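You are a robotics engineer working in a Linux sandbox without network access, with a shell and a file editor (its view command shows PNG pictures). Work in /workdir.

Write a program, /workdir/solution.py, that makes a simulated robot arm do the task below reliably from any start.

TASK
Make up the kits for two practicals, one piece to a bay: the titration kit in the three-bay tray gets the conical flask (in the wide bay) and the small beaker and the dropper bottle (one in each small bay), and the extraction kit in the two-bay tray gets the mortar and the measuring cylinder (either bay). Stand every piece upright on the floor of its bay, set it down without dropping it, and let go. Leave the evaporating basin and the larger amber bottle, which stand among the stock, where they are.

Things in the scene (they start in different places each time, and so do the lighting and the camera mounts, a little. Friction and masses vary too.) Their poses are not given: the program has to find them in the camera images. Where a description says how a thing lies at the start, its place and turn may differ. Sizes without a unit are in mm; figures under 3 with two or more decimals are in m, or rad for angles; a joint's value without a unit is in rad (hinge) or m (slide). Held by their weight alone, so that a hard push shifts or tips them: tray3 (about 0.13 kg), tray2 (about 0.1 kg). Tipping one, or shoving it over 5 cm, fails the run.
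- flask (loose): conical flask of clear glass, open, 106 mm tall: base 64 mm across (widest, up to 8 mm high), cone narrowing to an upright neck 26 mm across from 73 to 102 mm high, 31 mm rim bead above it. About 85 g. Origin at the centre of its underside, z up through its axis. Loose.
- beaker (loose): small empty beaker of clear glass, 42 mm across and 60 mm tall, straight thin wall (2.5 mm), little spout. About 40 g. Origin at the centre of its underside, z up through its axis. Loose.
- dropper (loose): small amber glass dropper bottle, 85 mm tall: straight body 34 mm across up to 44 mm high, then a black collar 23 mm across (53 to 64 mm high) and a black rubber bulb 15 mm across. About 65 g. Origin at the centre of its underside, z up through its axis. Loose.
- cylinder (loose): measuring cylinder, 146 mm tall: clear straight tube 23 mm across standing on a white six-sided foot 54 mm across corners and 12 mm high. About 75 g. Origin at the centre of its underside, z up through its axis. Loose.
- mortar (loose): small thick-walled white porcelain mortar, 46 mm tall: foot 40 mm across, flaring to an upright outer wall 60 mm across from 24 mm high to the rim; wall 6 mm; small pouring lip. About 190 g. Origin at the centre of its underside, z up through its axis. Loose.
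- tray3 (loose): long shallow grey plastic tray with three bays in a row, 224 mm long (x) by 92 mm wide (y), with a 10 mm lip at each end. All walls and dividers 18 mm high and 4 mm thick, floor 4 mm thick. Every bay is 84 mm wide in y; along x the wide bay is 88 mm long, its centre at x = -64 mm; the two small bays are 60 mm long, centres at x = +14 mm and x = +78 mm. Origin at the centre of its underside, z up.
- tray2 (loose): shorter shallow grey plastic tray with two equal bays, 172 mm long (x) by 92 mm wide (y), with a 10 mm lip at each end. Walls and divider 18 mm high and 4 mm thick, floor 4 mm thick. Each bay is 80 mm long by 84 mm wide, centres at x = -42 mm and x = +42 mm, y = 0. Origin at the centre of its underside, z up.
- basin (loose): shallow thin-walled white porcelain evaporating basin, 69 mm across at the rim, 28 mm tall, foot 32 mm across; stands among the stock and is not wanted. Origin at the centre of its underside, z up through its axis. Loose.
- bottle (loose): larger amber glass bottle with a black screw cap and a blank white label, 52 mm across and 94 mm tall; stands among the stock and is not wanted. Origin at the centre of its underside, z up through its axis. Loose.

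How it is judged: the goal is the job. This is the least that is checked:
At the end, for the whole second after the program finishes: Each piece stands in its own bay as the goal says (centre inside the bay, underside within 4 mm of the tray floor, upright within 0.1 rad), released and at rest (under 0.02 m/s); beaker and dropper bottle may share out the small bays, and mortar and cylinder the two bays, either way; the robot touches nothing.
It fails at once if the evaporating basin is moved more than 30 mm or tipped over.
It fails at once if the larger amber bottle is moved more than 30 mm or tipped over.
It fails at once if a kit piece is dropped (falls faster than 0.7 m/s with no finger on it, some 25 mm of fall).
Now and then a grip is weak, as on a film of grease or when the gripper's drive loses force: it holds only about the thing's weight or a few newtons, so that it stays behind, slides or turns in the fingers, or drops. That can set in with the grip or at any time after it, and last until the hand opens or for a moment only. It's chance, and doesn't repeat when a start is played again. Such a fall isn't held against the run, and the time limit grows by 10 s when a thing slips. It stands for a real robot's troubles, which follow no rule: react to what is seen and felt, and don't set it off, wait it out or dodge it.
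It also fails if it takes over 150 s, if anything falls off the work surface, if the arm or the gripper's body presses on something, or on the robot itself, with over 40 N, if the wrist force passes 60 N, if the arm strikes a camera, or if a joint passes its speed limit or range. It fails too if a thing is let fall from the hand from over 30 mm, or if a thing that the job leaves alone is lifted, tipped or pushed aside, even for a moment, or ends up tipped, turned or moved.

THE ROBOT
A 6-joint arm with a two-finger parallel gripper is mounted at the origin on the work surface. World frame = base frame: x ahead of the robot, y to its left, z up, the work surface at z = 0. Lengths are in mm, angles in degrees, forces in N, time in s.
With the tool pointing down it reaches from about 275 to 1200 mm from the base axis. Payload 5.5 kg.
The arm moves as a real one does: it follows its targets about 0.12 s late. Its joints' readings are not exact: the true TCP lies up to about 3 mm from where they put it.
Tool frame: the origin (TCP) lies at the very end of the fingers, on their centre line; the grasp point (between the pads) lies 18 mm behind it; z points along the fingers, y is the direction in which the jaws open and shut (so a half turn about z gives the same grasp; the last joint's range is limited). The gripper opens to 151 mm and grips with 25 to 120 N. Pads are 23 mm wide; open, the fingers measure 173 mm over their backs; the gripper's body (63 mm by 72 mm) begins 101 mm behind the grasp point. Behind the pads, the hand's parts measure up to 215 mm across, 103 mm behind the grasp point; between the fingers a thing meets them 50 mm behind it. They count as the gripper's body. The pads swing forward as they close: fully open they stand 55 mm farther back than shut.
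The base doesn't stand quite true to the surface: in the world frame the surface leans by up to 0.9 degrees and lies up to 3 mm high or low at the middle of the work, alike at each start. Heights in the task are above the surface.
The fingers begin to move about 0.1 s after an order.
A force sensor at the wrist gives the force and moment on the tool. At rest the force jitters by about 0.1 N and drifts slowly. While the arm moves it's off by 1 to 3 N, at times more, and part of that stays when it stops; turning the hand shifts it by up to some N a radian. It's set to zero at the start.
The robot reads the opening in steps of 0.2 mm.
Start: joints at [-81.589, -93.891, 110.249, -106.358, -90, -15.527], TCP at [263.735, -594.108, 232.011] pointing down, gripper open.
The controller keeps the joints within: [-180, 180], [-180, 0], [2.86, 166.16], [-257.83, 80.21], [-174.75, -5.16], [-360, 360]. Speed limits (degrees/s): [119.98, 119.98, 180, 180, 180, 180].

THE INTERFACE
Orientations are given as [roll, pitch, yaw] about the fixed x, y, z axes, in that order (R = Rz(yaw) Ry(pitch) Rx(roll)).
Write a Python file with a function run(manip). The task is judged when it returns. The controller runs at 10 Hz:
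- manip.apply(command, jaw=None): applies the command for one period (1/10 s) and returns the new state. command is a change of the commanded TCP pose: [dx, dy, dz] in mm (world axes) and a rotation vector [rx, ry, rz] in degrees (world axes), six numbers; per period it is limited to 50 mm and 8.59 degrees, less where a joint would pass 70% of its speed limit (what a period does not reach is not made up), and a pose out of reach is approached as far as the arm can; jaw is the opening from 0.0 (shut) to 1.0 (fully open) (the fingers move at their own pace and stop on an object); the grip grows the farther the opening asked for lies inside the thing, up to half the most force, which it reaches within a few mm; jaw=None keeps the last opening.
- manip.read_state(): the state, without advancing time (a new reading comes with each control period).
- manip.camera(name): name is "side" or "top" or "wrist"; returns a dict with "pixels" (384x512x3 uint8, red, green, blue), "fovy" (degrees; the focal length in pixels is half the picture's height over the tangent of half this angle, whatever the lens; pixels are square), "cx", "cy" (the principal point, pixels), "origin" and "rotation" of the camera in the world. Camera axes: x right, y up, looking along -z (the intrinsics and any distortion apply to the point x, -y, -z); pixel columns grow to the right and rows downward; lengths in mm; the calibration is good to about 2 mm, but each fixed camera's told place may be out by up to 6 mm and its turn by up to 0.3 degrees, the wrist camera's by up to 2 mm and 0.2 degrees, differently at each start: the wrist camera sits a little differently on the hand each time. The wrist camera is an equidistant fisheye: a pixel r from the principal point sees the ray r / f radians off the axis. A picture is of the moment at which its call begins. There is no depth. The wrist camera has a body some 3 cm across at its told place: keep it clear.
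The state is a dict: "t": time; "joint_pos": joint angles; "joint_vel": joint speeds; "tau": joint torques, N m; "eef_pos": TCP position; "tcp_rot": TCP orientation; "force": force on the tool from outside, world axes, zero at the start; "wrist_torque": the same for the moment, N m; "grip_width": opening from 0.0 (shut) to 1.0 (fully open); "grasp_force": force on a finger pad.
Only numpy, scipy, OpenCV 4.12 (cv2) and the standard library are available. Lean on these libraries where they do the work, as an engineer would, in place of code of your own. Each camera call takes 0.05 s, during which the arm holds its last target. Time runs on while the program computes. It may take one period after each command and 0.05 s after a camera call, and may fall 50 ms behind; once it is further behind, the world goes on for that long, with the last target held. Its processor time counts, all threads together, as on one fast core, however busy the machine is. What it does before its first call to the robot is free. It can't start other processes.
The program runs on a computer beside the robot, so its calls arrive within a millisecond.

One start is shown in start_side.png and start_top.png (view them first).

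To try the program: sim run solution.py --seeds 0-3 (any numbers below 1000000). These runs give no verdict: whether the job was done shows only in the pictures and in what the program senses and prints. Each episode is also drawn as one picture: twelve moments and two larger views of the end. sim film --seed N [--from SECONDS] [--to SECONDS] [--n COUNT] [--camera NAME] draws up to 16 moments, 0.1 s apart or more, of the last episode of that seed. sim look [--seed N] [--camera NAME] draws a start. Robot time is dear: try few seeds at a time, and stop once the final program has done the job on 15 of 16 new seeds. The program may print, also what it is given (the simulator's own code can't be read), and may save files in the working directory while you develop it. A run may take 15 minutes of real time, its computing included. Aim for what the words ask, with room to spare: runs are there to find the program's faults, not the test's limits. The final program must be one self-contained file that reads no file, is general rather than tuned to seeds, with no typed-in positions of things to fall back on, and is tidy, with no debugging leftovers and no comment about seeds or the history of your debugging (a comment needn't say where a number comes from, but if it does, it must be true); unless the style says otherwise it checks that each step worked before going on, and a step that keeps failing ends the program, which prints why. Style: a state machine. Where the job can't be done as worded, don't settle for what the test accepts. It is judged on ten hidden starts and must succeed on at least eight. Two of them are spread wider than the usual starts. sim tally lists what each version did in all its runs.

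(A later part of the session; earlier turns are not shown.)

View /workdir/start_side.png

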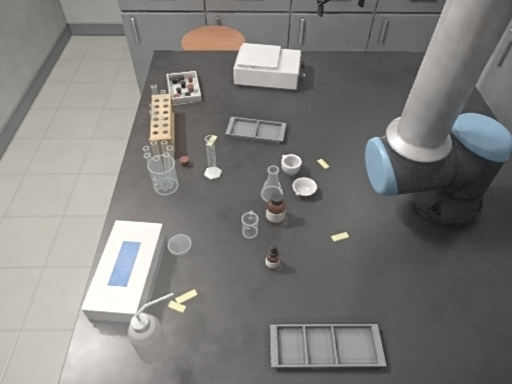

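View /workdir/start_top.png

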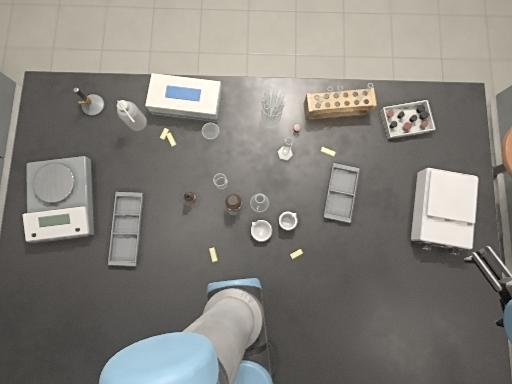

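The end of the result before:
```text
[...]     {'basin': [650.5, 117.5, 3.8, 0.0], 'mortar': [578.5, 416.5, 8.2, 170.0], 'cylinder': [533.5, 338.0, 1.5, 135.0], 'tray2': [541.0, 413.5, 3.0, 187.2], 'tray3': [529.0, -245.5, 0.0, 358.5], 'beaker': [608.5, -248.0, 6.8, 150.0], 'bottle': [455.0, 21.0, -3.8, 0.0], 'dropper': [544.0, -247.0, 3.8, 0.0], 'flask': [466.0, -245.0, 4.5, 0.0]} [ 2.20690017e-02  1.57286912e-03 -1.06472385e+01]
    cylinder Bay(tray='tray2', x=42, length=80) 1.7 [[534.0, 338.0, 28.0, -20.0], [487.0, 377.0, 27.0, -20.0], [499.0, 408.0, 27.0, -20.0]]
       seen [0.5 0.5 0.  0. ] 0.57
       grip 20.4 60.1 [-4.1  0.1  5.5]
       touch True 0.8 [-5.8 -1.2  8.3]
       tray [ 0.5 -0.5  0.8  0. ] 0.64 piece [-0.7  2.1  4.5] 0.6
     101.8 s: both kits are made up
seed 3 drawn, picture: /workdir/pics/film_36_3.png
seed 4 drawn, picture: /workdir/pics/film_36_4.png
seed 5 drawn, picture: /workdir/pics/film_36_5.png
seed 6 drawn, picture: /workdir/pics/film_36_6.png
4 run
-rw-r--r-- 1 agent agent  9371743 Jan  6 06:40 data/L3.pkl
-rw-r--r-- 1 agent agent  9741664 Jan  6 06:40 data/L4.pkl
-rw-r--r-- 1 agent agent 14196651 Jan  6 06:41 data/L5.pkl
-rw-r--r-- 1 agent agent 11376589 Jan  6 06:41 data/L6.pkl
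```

```bash
cd /workdir; cat > dev/ts.py <<'E'
import pickle,sys,numpy as np
L=pickle.load(open('data/L%s.pkl'%sys.argv[1],'rb')); a,b=float(sys.argv[2]),float(sys.argv[3]); t=0
for e in L:
    if e[0]=='a':
        s=e[3];t=s['t']
        if a<=t<=b: print('%.2f'%t,s['eef_pos'].round(1),'jaw',None if e[2] is None else round(e[2]*151,1),'w %.1f gf %.1f'%(s['grip_width']*151,s['grasp_force']),s['force'].round(1),s['wrist_torque'].round(2))
    elif e[0]=='p' and a<=t<=b: print('#',e[1][:150])
E
cat > dev/gf.py <<'E'
import pickle,sys,numpy as np
for sd in sys.argv[1:]:
    L=pickle.load(open('data/L%s.pkl'%sd,'rb')); on=False
    for e in L:
        if e[0]=='p':
            if e[1].endswith(' carry') or e[1].endswith(' lift'):
                if not on: on=True; r=[]; t0=e[1]
            elif e[1].endswith('release') and on: on=False; print(sd,t0,'w',r[0][1],r[-1][1],' '.join('%.0f'%x[0] for x in r))
        elif e[0]=='a' and on: r.append((e[3]['grasp_force'],round(e[3]['grip_width']*151,1)))
E
python3 dev/gf.py 3 4 5 6; python3 dev/ts.py 5 84 98
```

```text
3   16.9 carry w 29.8 27.9 13 13 13 13 13 13 13 13 13 13 60 60 60 60 60 60 60 60 60 60 60 60 60 60 60 60 60 60 60 60 60 60 60 60 60 60 60 60 60 60 60 61 61
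3   29.0 carry w 20.4 20.4 60 60 60 60 60 60 60 60 60 60 60 60 60 60 60 60 60 60 60 60 60 60 60 60 60 60 60 60 60 60 60 60 60 60 60 60 60 60 60 60 61
3   42.3 carry w 40.3 40.3 61 61 61 61 61 61 61 61 61 61 61 61 61 61 61 61 61 61 61 61 61 61 61 61 61 61 61 61 61 61 61 61 61 61 61 61 61 61 61 61 61 61 61 61 61 61 61 61 61 61 61 61 61 61 61 61 62 62
3   58.0 carry w 57.0 57.0 63 64 64 64 64 64 64 64 64 64 64 64 64 64 64 64 64 64 64 64 64 64 64 64 64 64 64 64 64 64 64 64 64 64 64 64 64 64 64
3   70.3 carry w 30.4 30.4 61 61 61 61 61 61 61 61 61 61 61 61 61 61 61 61 61 61 61 61 61 61 61 61 61 61 61 61 61 61 61 61 61 61 61 61 61 61 61 61 61 61 61 61 61 61 61 61 61 61 62
4   17.3 carry w 40.5 40.7 61 61 61 61 61 61 61 61 61 61 61 61 61 61 61 61 61 61 61 61 61 61 61 61 61 61 61 61 61 61 61 61 61 61 61 61 61 62 62
4   29.9 carry w 20.4 22.1 60 60 60 60 60 60 60 60 60 60 60 60 60 60 60 60 60 60 60 60 19 19 19 19 19 19 19 19 19 19 19 19 19 19 19 19 19 19 19 19 19 19 19 19 19 19 19 19 19 19 19
4   43.3 carry w 30.0 27.9 8 8 8 8 8 8 8 8 8 8 8 8 60 60 60 60 60 60 60 60 60 60 60 60 60 60 60 60 60 60 60 60 60 60 60 60 60 60 60 60 60 60 60 60 61
4   56.7 carry w 57.6 57.6 63 64 64 64 64 64 64 64 64 64 64 64 64 64 64 64 64 64 64 64 64 64 64 64 64 64 64 64 64 64 64 64 64 64 64 64 64 64 64 64 64 64 64 64 64 64 64 64 64 65
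4   71.0 carry w 30.6 30.6 61 61 61 61 61 61 61 61 61 61 61 61 61 61 61 61 61 61 61 61 61 61 61 61 61 61 61 61 61 61 61 61 61 61 61 61 61 61 61 61 61 61 61 61 61 61 62 62
5   17.5 carry w 30.6 30.6 60 61 61 61 61 61 61 61 61 61 61 61 61 61 61 61 61 61 61 61 61 61 61 61 61 61 61 61 61 61 61 61 61 61 61 61 61 61 61 61 61 61 61 61 61 61 61 62 62
5   32.2 carry w 20.4 20.4 60 60 60 60 60 60 60 60 60 60 60 60 60 60 60 60 60 60 60 60 60 60 60 60 60 60 60 60 60 60 60 60 60 60 60 60 60 60 60 60 60 60 60 60 60 60 60 60 61 61
5   46.4 carry w 27.9 27.9 60 60 60 60 60 60 60 60 60 60 60 60 60 60 60 60 60 60 60 60 60 60 60 60 60 60 60 60 60 60 60 60 60 60 60 60 60 60 60 60 60 60 60 60 60 60 60 60 60 60 60 60 60 61 61
5   61.2 carry w 58.5 49.9 3 3 3 3 3 3 3 3 3 3 3 0 0 0 0 0 0 0 0 0 0 0 0 0 0 0 0 0 0 0 0 0 0 0 0 0 0 0 0 0 0 0 0 0 0 0 0 0 0 0 0 0 0 0 0 0 0 0 0
5   87.9 carry w 58.5 54.2 5 5 4 5 5 5 5 5 5 5 63 63 63 63 63 63 63 63 63 63 63 63 64 64 64 64 64 64 64 64 64 64 66 66
5  100.2 carry w 39.4 39.4 61 61 61 61 61 61 61 61 61 61 61 61 61 61 61 61 61 61 61 61 61 61 61 61 61 61 61 61 61 61 61 61 61 61 61 61 61 61 61 61 61 61 61 61 61 61 61 61 61 61 61 61 61 61 61 61 61 61 61 61 61 62
6   16.2 carry w 27.9 27.9 60 60 60 60 60 60 60 60 60 60 60 60 60 60 60 60 60 60 60 60 60 60 60 60 60 60 60 60 60 60 60 60 60 60 60 61
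6   28.0 carry w 40.3 40.3 61 61 61 61 61 61 61 61 61 61 61 61 61 61 61 61 61 61 61 61 61 61 61 61 61 61 61 61 61 61 61 61 61 61 61 61 61 61 61 61 61 62 62
6   41.4 carry w 58.1 57.2 63 64 64 64 64 67 67 54 54 54 54 54 54 54 54 54 54 54 54 54 54 54 54 54 54 54 54 54 54 54 54 54 54 54 54 54 54 54 54 54 54 53 53
6   54.8 carry w 30.6 30.6 61 61 61 61 61 61 61 61 61 61 61 61 61 61 61 61 61 61 61 61 61 61 61 61 61 61 61 61 61 61 61 61 61 61 61 61 61 61 61 61 61 61 61 61 61 61 61 61 61 61 61 61 62 62
6   68.6 carry w 22.5 18.6 8 8 8 7 6 8 8 8 8 8 8 8 8 8 8 62 62 62 62 63 63 63 63 63 63 63 63 63 63 63 63 63 64 64 64 64 64 65 65
6   94.0 carry w 20.4 20.4 60 60 60 60 60 60 60 60 60 60 60 60 60 60 60 60 60 60 60 60 60 60 60 60 60 60 60 60 60 60 60 60 60 61 61
84.11 [ 670.1 -219.3  249.9] jaw 80.0 w 151.1 gf 0.0 [-2.2 -3.7  0.3] [-0.25  0.13  0.13]
84.21 [ 670.8 -214.9  248.9] jaw 80.0 w 141.0 gf 0.0 [-2.1 -4.2 -0.1] [-0.39  0.15  0.13]
84.31 [ 672.4 -203.1  246.5] jaw 80.0 w 127.1 gf 0.0 [-2.5 -4.3 -0.3] [-0.42  0.13  0.13]
84.41 [ 675.1 -182.9  242.3] jaw 80.0 w 109.9 gf 0.0 [-1.9 -5.1  0.8] [-0.42  0.17  0.14]
84.51 [ 678.9 -154.9  236.4] jaw 80.0 w 89.6 gf 0.0 [-0.8 -4.2  0.9] [-0.32  0.11  0.12]
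84.61 [ 683.2 -122.1  229.6] jaw 80.0 w 79.9 gf 0.0 [-3.  -4.1 -2.2] [-0.19  0.13  0.14]
84.71 [687.6 -88.1 222.5] jaw 80.0 w 79.9 gf 0.0 [-4.1 -2.9  0. ] [-0.15  0.1   0.12]
84.81 [691.9 -54.6 215.5] jaw 80.0 w 79.9 gf 0.0 [-2.3 -2.6  0.2] [-0.01  0.09  0.1 ]
84.91 [695.5 -24.9 209.2] jaw 80.0 w 79.9 gf 0.0 [-2.6 -3.3  0.8] [0.09 0.1  0.12]
85.01 [698.2  -2.4 204.5] jaw 80.0 w 79.9 gf 0.0 [-2.  -1.3  0.5] [0.13 0.08 0.11]
85.11 [699.9  11.6 201.6] jaw 80.0 w 79.9 gf 0.0 [-2.2 -1.5  0.3] [0.16 0.1  0.12]
85.21 [700.7  17.8 200.3] jaw None w 79.9 gf 0.0 [-1.5 -1.5 -0.2] [0.04 0.09 0.11]
85.31 [700.9  19.3 200. ] jaw None w 79.9 gf 0.0 [-1.8 -2.1  0.1] [-0.09  0.1   0.11]
#    seen [-0.5  0.   0.   0. ] 0.59
85.46 [701.   19.5 199.7] jaw None w 79.9 gf 0.0 [-1.5 -2.1  0.3] [-0.12  0.1   0.11]
85.56 [701.2  19.5 197.8] jaw None w 79.9 gf 0.0 [-2.  -2.   0.6] [-0.11  0.11  0.11]
85.66 [701.2  19.5 192.5] jaw None w 79.9 gf 0.0 [-2.3 -2.5  0.2] [-0.13  0.11  0.12]
85.76 [701.3  19.4 183.5] jaw None w 79.9 gf 0.0 [-2.3 -1.9  0.8] [-0.11  0.11  0.11]
85.86 [701.2  19.5 170.8] jaw None w 79.9 gf 0.0 [-2.4 -3.1 -1.2] [-0.13  0.09  0.11]
85.96 [701.2  19.5 156.1] jaw None w 79.9 gf 0.0 [-2.4 -1.7  1. ] [-0.12  0.1   0.1 ]
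86.06 [701.1  19.5 140.7] jaw None w 79.9 gf 0.0 [-2.5 -3.1  0.6] [-0.14  0.11  0.11]
86.16 [701.1  19.5 125.4] jaw None w 79.9 gf 0.0 [-1.7 -1.8  0.6] [-0.13  0.1   0.11]
86.26 [701.1  19.5 110. ] jaw None w 79.9 gf 0.0 [-3.1 -2.4  0.2] [-0.13  0.1   0.1 ]
86.36 [701.1  19.5  94.7] jaw None w 79.9 gf 0.0 [-1.7 -1.4  0.2] [-0.14  0.1   0.11]
86.46 [701.1  19.5  79.3] jaw None w 79.9 gf 0.0 [-1.6 -1.  -0.1] [-0.13  0.11  0.11]
86.56 [701.1  19.5  63.9] jaw None w 79.9 gf 0.0 [-2.4 -3.2  0.1] [-0.11  0.12  0.11]
86.66 [701.1  19.5  48.8] jaw None w 79.9 gf 0.0 [-2.3 -1.6 -1.1] [-0.13  0.12  0.12]
86.76 [701.   19.5  35.5] jaw None w 79.9 gf 0.0 [-1.7 -2.1 -0.6] [-0.12  0.16  0.14]
86.86 [700.8  19.5  25.3] jaw None w 79.9 gf 0.0 [-2.1 -2.3 -1.3] [-0.14  0.11  0.11]
86.96 [700.7  19.5  19. ] jaw None w 79.9 gf 0.0 [-1.9 -2.  -1.3] [-0.13  0.1   0.1 ]
#   87.0 grip
87.06 [700.8  19.5  16.3] jaw 75.0 w 79.9 gf 0.0 [-1.4 -2.2 -0. ] [-0.12  0.09  0.1 ]
87.16 [700.9  19.5  15.7] jaw 70.0 w 75.0 gf 0.0 [-1.7 -2.2 -0. ] [-0.12  0.09  0.1 ]
87.26 [701.   19.5  15.6] jaw 65.0 w 70.1 gf 0.0 [-1.7 -2.2  0.1] [-0.13  0.09  0.1 ]
87.36 [701.   19.5  15.7] jaw 60.0 w 64.9 gf 0.0 [-1.8 -2.3 -0.1] [-0.12  0.09  0.09]
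87.46 [701.2  19.5  15.9] jaw 55.0 w 60.4 gf 16.6 [-2.4 -2.   3.4] [0.05 0.36 0.12]
87.56 [701.6  19.4  16.3] jaw 50.0 w 58.9 gf 63.7 [-2.8 -2.2  8.3] [0.08 0.53 0.12]
87.66 [701.6  19.4  16.3] jaw None w 58.9 gf 63.2 [-1.2 -2.6  3.6] [-0.12 -0.19  0.09]
87.76 [701.2  19.5  15.9] jaw None w 58.3 gf 7.4 [-2.5 -2.4 -0.3] [-0.19  0.11  0.17]
87.86 [701.1  19.5  15.7] jaw None w 58.5 gf 5.4 [-2.  -2.4  0.3] [-0.14  0.06  0.12]
#    grip 58.5 5.4 [-2.  -2.4  0.3]
#   87.9 carry
88.01 [701.   19.5  15.9] jaw None w 58.5 gf 4.8 [-2.1 -2.7 -0.7] [-0.11  0.06  0.12]
88.16 [700.9  19.5  17.6] jaw None w 58.5 gf 4.5 [-2.  -2.4 -1.5] [-0.12  0.1   0.13]
88.31 [700.9  19.5  22.1] jaw None w 58.5 gf 4.0 [-2.6 -2.4 -0.7] [-0.09  0.1   0.12]
88.46 [701.   19.5  29.2] jaw None w 58.3 gf 4.7 [-2.3 -1.3 -0.8] [-0.16  0.1   0.11]
88.61 [701.1  19.5  36.1] jaw None w 58.3 gf 4.8 [-1.3 -3.2 -0.1] [-0.24  0.11  0.11]
88.76 [701.1  19.5  40.4] jaw None w 58.3 gf 4.8 [-2.  -2.6 -0.8] [-0.25  0.11  0.1 ]
88.91 [701.   19.   41.9] jaw None w 58.1 gf 4.8 [-1.4 -1.3 -0.4] [0.08 0.01 0.11]
89.06 [700.   15.7  42. ] jaw None w 58.1 gf 4.8 [-1.  -0.2 -0.6] [0.19 0.03 0.12]
89.21 [697.3   7.2  42. ] jaw None w 58.1 gf 4.8 [-0.9 -0.6  0. ] [ 0.26 -0.1   0.11]
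89.36 [690.   -3.1  41.9] jaw None w 58.1 gf 4.8 [ 1.2 -2.8  0. ] [-0.31 -0.42  0.1 ]
89.51 [ 6.761e+02 -3.000e-01  4.250e+01] jaw None w 54.0 gf 62.7 [ 0.  -7.3  5.1] [-1.27 -0.5   0.12]
89.66 [664.   17.7  42.5] jaw None w 54.2 gf 62.9 [-0.4 -6.8  7.9] [-1.29 -0.3   0.12]
89.81 [654.8  38.8  42.4] jaw None w 54.2 gf 63.0 [-0.4 -5.7  8.9] [-1.36 -0.26  0.12]
89.96 [646.9  60.6  42.4] jaw None w 54.2 gf 63.0 [-1.  -5.9  8.4] [-1.38 -0.26  0.11]
90.11 [639.7  82.7  42.4] jaw None w 54.2 gf 63.1 [-0.9 -4.4  9.2] [-1.43 -0.21  0.1 ]
90.26 [633.  104.9  42.3] jaw None w 54.2 gf 63.1 [-1.8 -6.6  7.8] [-1.47 -0.22  0.1 ]
90.41 [626.7 127.2  42.3] jaw None w 54.2 gf 63.2 [-1.1 -7.6  8. ] [-1.51 -0.22  0.1 ]
90.56 [620.7 149.6  42.3] jaw None w 54.2 gf 63.2 [-1.1 -8.5  8.9] [-1.56 -0.2   0.11]
90.71 [614.8 172.1  42.3] jaw None w 54.2 gf 63.3 [-1.4 -6.7 10.5] [-1.58 -0.22  0.09]
90.86 [609.2 194.6  42.4] jaw None w 54.2 gf 63.4 [-1.6 -6.4 11.1] [-1.63 -0.19  0.11]
91.01 [603.7 217.1  42.4] jaw None w 54.2 gf 63.4 [-1.3 -5.7 10.2] [-1.67 -0.21  0.1 ]
91.16 [598.3 239.7  42.4] jaw None w 54.2 gf 63.5 [-1.8 -7.8 12.7] [-1.73 -0.2   0.11]
91.31 [593.1 262.3  42.4] jaw None w 54.2 gf 63.6 [-1.9 -7.3 11.9] [-1.78 -0.19  0.11]
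91.46 [587.9 285.   42.4] jaw None w 54.2 gf 63.6 [-1.  -7.9 14. ] [-1.81 -0.21  0.1 ]
91.61 [582.8 307.6  42.5] jaw None w 54.2 gf 63.7 [-1.3 -8.1 12.5] [-2.01 -0.23  0.11]
91.76 [577.9 329.8  42.5] jaw None w 54.2 gf 63.8 [-1.5 -8.7 14.2] [-1.97 -0.24  0.1 ]
91.91 [573.7 349.1  42.5] jaw None w 54.2 gf 63.8 [-0.6 -5.6 14.8] [-1.85 -0.21  0.11]
92.06 [570.7 363.1  42.6] jaw None w 54.2 gf 63.8 [-1.3 -7.2 14. ] [-1.76 -0.23  0.1 ]
92.21 [568.9 371.4  42.6] jaw None w 54.2 gf 63.8 [-1.5 -6.2 13.9] [-1.68 -0.2   0.11]
#   92.2 set_down
92.36 [568.2 374.4  42.6] jaw None w 54.2 gf 63.8 [-1.6 -6.2 13.9] [-1.67 -0.21  0.1 ]
92.46 [568.2 374.7  42.6] jaw None w 54.2 gf 63.8 [-1.3 -6.5 14.1] [-1.73 -0.19  0.11]
92.56 [568.2 374.7  42.5] jaw None w 54.2 gf 64.2 [-2.5 -7.1 16.9] [-1.98  0.24  0.11]
92.66 [568.3 374.8  42.4] jaw None w 54.2 gf 65.8 [-7.7 -8.3 29.2] [-2.48  2.23  0.1 ]
92.76 [568.6 375.   42.4] jaw None w 54.2 gf 65.6 [-5.7 -7.  24.5] [-1.95  1.44  0.1 ]
#    touch True 23.1 [-5.7 -7.  24.5]
#   92.8 release
92.86 [567.8 374.9  42.8] jaw 60.9 w 54.0 gf 62.5 [-1.  -2.5  4.1] [-0.15 -0.4   0.11]
92.96 [566.9 374.7  42.4] jaw 67.5 w 60.9 gf 0.0 [-2.3 -2.3 -0.3] [-0.13  0.13  0.11]
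93.06 [566.8 374.7  42.4] jaw 74.2 w 67.5 gf 0.0 [-2.3 -2.3 -0.3] [-0.13  0.12  0.12]
93.16 [566.8 374.7  42.4] jaw None w 74.1 gf 0.0 [-2.2 -2.2 -0.1] [-0.12  0.13  0.12]
93.26 [566.8 374.7  42.4] jaw None w 74.1 gf 0.0 [-2.2 -2.2 -0.2] [-0.12  0.11  0.12]
#   93.3 withdraw
93.36 [566.6 374.6  42.8] jaw None w 74.1 gf 0.0 [-2.2 -2.5 -0.8] [-0.11  0.12  0.11]
93.46 [566.5 374.6  46.1] jaw None w 74.1 gf 0.0 [-2.2 -2.1 -1.8] [-0.1   0.13  0.11]
93.56 [566.4 374.5  55.1] jaw None w 74.1 gf 0.0 [-1.8 -2.  -2.7] [-0.13  0.1   0.1 ]
93.66 [566.5 374.6  70.6] jaw None w 74.1 gf 0.0 [-2.4 -3.  -2. ] [-0.15  0.11  0.12]
93.76 [566.7 374.6  92.1] jaw None w 74.1 gf 0.0 [-3.1 -0.2 -0.3] [-0.12  0.11  0.12]
93.86 [567.  374.7 117.4] jaw None w 74.1 gf 0.0 [-3.9 -3.7  0.5] [-0.13  0.1   0.11]
93.96 [567.2 374.8 143.1] jaw None w 74.1 gf 0.0 [-1.5 -2.9  1.2] [-0.13  0.09  0.11]
94.06 [567.3 374.9 166.1] jaw None w 74.1 gf 0.0 [-2.7 -2.6  1.8] [-0.12  0.11  0.12]
94.16 [567.2 374.9 183.4] jaw None w 74.1 gf 0.0 [-1.4 -2.8  1.2] [-0.12  0.11  0.12]
94.26 [567.2 374.8 194.3] jaw None w 74.1 gf 0.0 [-1.8 -3.1  0.7] [-0.13  0.1   0.12]
#   94.3 inspect
94.36 [566.7 375.1 199.3] jaw 151.0 w 74.1 gf 0.0 [-1.1 -3.2  0.2] [-0.19  0.08  0.13]
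94.46 [564.7 377.3 203.1] jaw 151.0 w 88.5 gf 0.0 [-0.2 -3.6 -1.6] [-0.25  0.04  0.11]
94.56 [560.  383.4 210.7] jaw 151.0 w 104.6 gf 0.0 [-2.  -2.5 -0.3] [-0.27  0.02  0.11]
94.66 [552.8 393.3 223.1] jaw 151.0 w 120.4 gf 0.0 [-0.9 -1.9  0.8] [-0.18  0.1   0.12]
94.76 [545.3 403.6 236.1] jaw 151.0 w 135.6 gf 0.0 [-3.1 -2.4  0.4] [-0.06  0.17  0.13]
94.86 [540.1 410.7 245.2] jaw 151.0 w 147.4 gf 0.0 [-3.  -2.4  1. ] [-0.01  0.21  0.14]
94.96 [537.6 413.9 249.1] jaw None w 151.1 gf 0.0 [-2.6 -1.9 -0.2] [-0.08  0.19  0.14]
95.06 [537.  414.6 250. ] jaw None w 151.1 gf 0.0 [-2.3 -2.4  0. ] [-0.14  0.15  0.15]
95.21 [536.8 414.  250. ] jaw 151.0 w 151.1 gf 0.0 [-2.5 -2.5 -0.3] [-0.06  0.14  0.14]
95.31 [536.8 410.1 250. ] jaw 151.0 w 151.1 gf 0.0 [-2.7 -1.9 -0.3] [0.05 0.12 0.14]
95.41 [536.8 399.7 250. ] jaw 151.0 w 151.1 gf 0.0 [-2.4 -1.2 -0.8] [0.07 0.12 0.14]
95.51 [536.9 381.9 250. ] jaw 151.0 w 151.1 gf 0.0 [-1.  -1.9 -0. ] [0.06 0.11 0.14]
95.61 [537.1 357.3 250.1] jaw 151.0 w 151.1 gf 0.0 [-2.9 -2.8 -0.7] [-0.04  0.11  0.14]
95.71 [537.1 329.2 250.1] jaw 151.0 w 151.1 gf 0.0 [-1.8 -3.3 -0.6] [-0.22  0.12  0.14]
95.81 [537.1 303.4 250.1] jaw 151.0 w 151.1 gf 0.0 [-2.3 -3.4 -0.1] [-0.34  0.11  0.13]
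95.91 [537.  283.9 250.1] jaw 151.0 w 151.1 gf 0.0 [-1.9 -4.5  0.1] [-0.36  0.12  0.13]
96.01 [536.9 271.6 250.1] jaw 151.0 w 151.1 gf 0.0 [-2.1 -3.7  0.1] [-0.37  0.11  0.14]
96.11 [536.8 266.2 250. ] jaw None w 151.1 gf 0.0 [-1.8 -3.5  0. ] [-0.3   0.12  0.14]
96.21 [536.8 264.9 250. ] jaw None w 151.1 gf 0.0 [-2.1 -3.1 -0.1] [-0.19  0.12  0.14]
#    tray [ 1.   1.  -1.5 -3.2] 0.15 piece [-5.6 -0.  -3.8] 0.65
#   96.2 choose
# beaker Bay(tray='tray3', x=14, length=60) 30.7 [[484.0, 151.0, 39.0, 40.0], [567.0, -108.0, 40.0, 25.0], [575.0, -366.0, 39.0, 10.0]]
#   96.2 approach
96.42 [536.6 264.3 249.9] jaw 62.0 w 151.1 gf 0.0 [-1.9 -2.9 -0. ] [-0.12  0.09  0.14]
96.52 [535.7 262.2 249. ] jaw 62.0 w 141.0 gf 0.0 [-2.4 -2.5 -0.3] [-0.05  0.07  0.14]
96.62 [533.1 256.5 246.5] jaw 62.0 w 127.1 gf 0.0 [-3.  -2.2 -0.4] [-0.04  0.08  0.15]
96.72 [528.6 246.9 242.3] jaw 62.0 w 109.9 gf 0.0 [-1.4 -1.7 -0.3] [-0.07  0.05  0.16]
96.82 [522.4 233.6 236.5] jaw 62.0 w 89.6 gf 0.0 [-2.4 -3.6 -0.9] [-0.13  0.08  0.17]
96.92 [515.1 218.  229.6] jaw 62.0 w 72.6 gf 0.0 [-0.7 -4.7  0.3] [-0.2   0.11  0.17]
97.02 [507.5 201.9 222.5] jaw 62.0 w 62.1 gf 0.0 [-1.1 -4.1 -1.4] [-0.21  0.11  0.17]
97.12 [500.1 186.  215.5] jaw 62.0 w 61.9 gf 0.0 [-1.9 -3.8  0.9] [-0.28  0.12  0.18]
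97.22 [493.4 171.9 209.3] jaw 62.0 w 61.9 gf 0.0 [-1.1 -4.6  0.4] [-0.37  0.14  0.2 ]
97.32 [488.4 161.4 204.6] jaw 62.0 w 61.9 gf 0.0 [-1.7 -3.9  1.2] [-0.4   0.15  0.21]
97.42 [485.2 154.8 201.6] jaw 62.0 w 61.9 gf 0.0 [-2.3 -4.9  0.2] [-0.39  0.15  0.2 ]
97.52 [483.8 151.9 200.3] jaw None w 61.9 gf 0.0 [-1.7 -5.1 -0.2] [-0.35  0.11  0.21]
97.62 [483.5 151.1 200. ] jaw None w 61.9 gf 0.0 [-1.6 -4.8  0.1] [-0.29  0.09  0.2 ]
#    seen [0.5 0.5 0.  0. ] 0.51
97.77 [483.5 151.  199.7] jaw None w 61.9 gf 0.0 [-1.8 -4.7  0.2] [-0.27  0.11  0.21]
97.87 [483.7 151.  197.8] jaw None w 61.9 gf 0.0 [-2.2 -5.6  1.1] [-0.28  0.08  0.21]
97.97 [483.7 151.  192.6] jaw None w 61.9 gf 0.0 [-1.1 -4.6  1. ] [-0.29  0.1   0.22]
```

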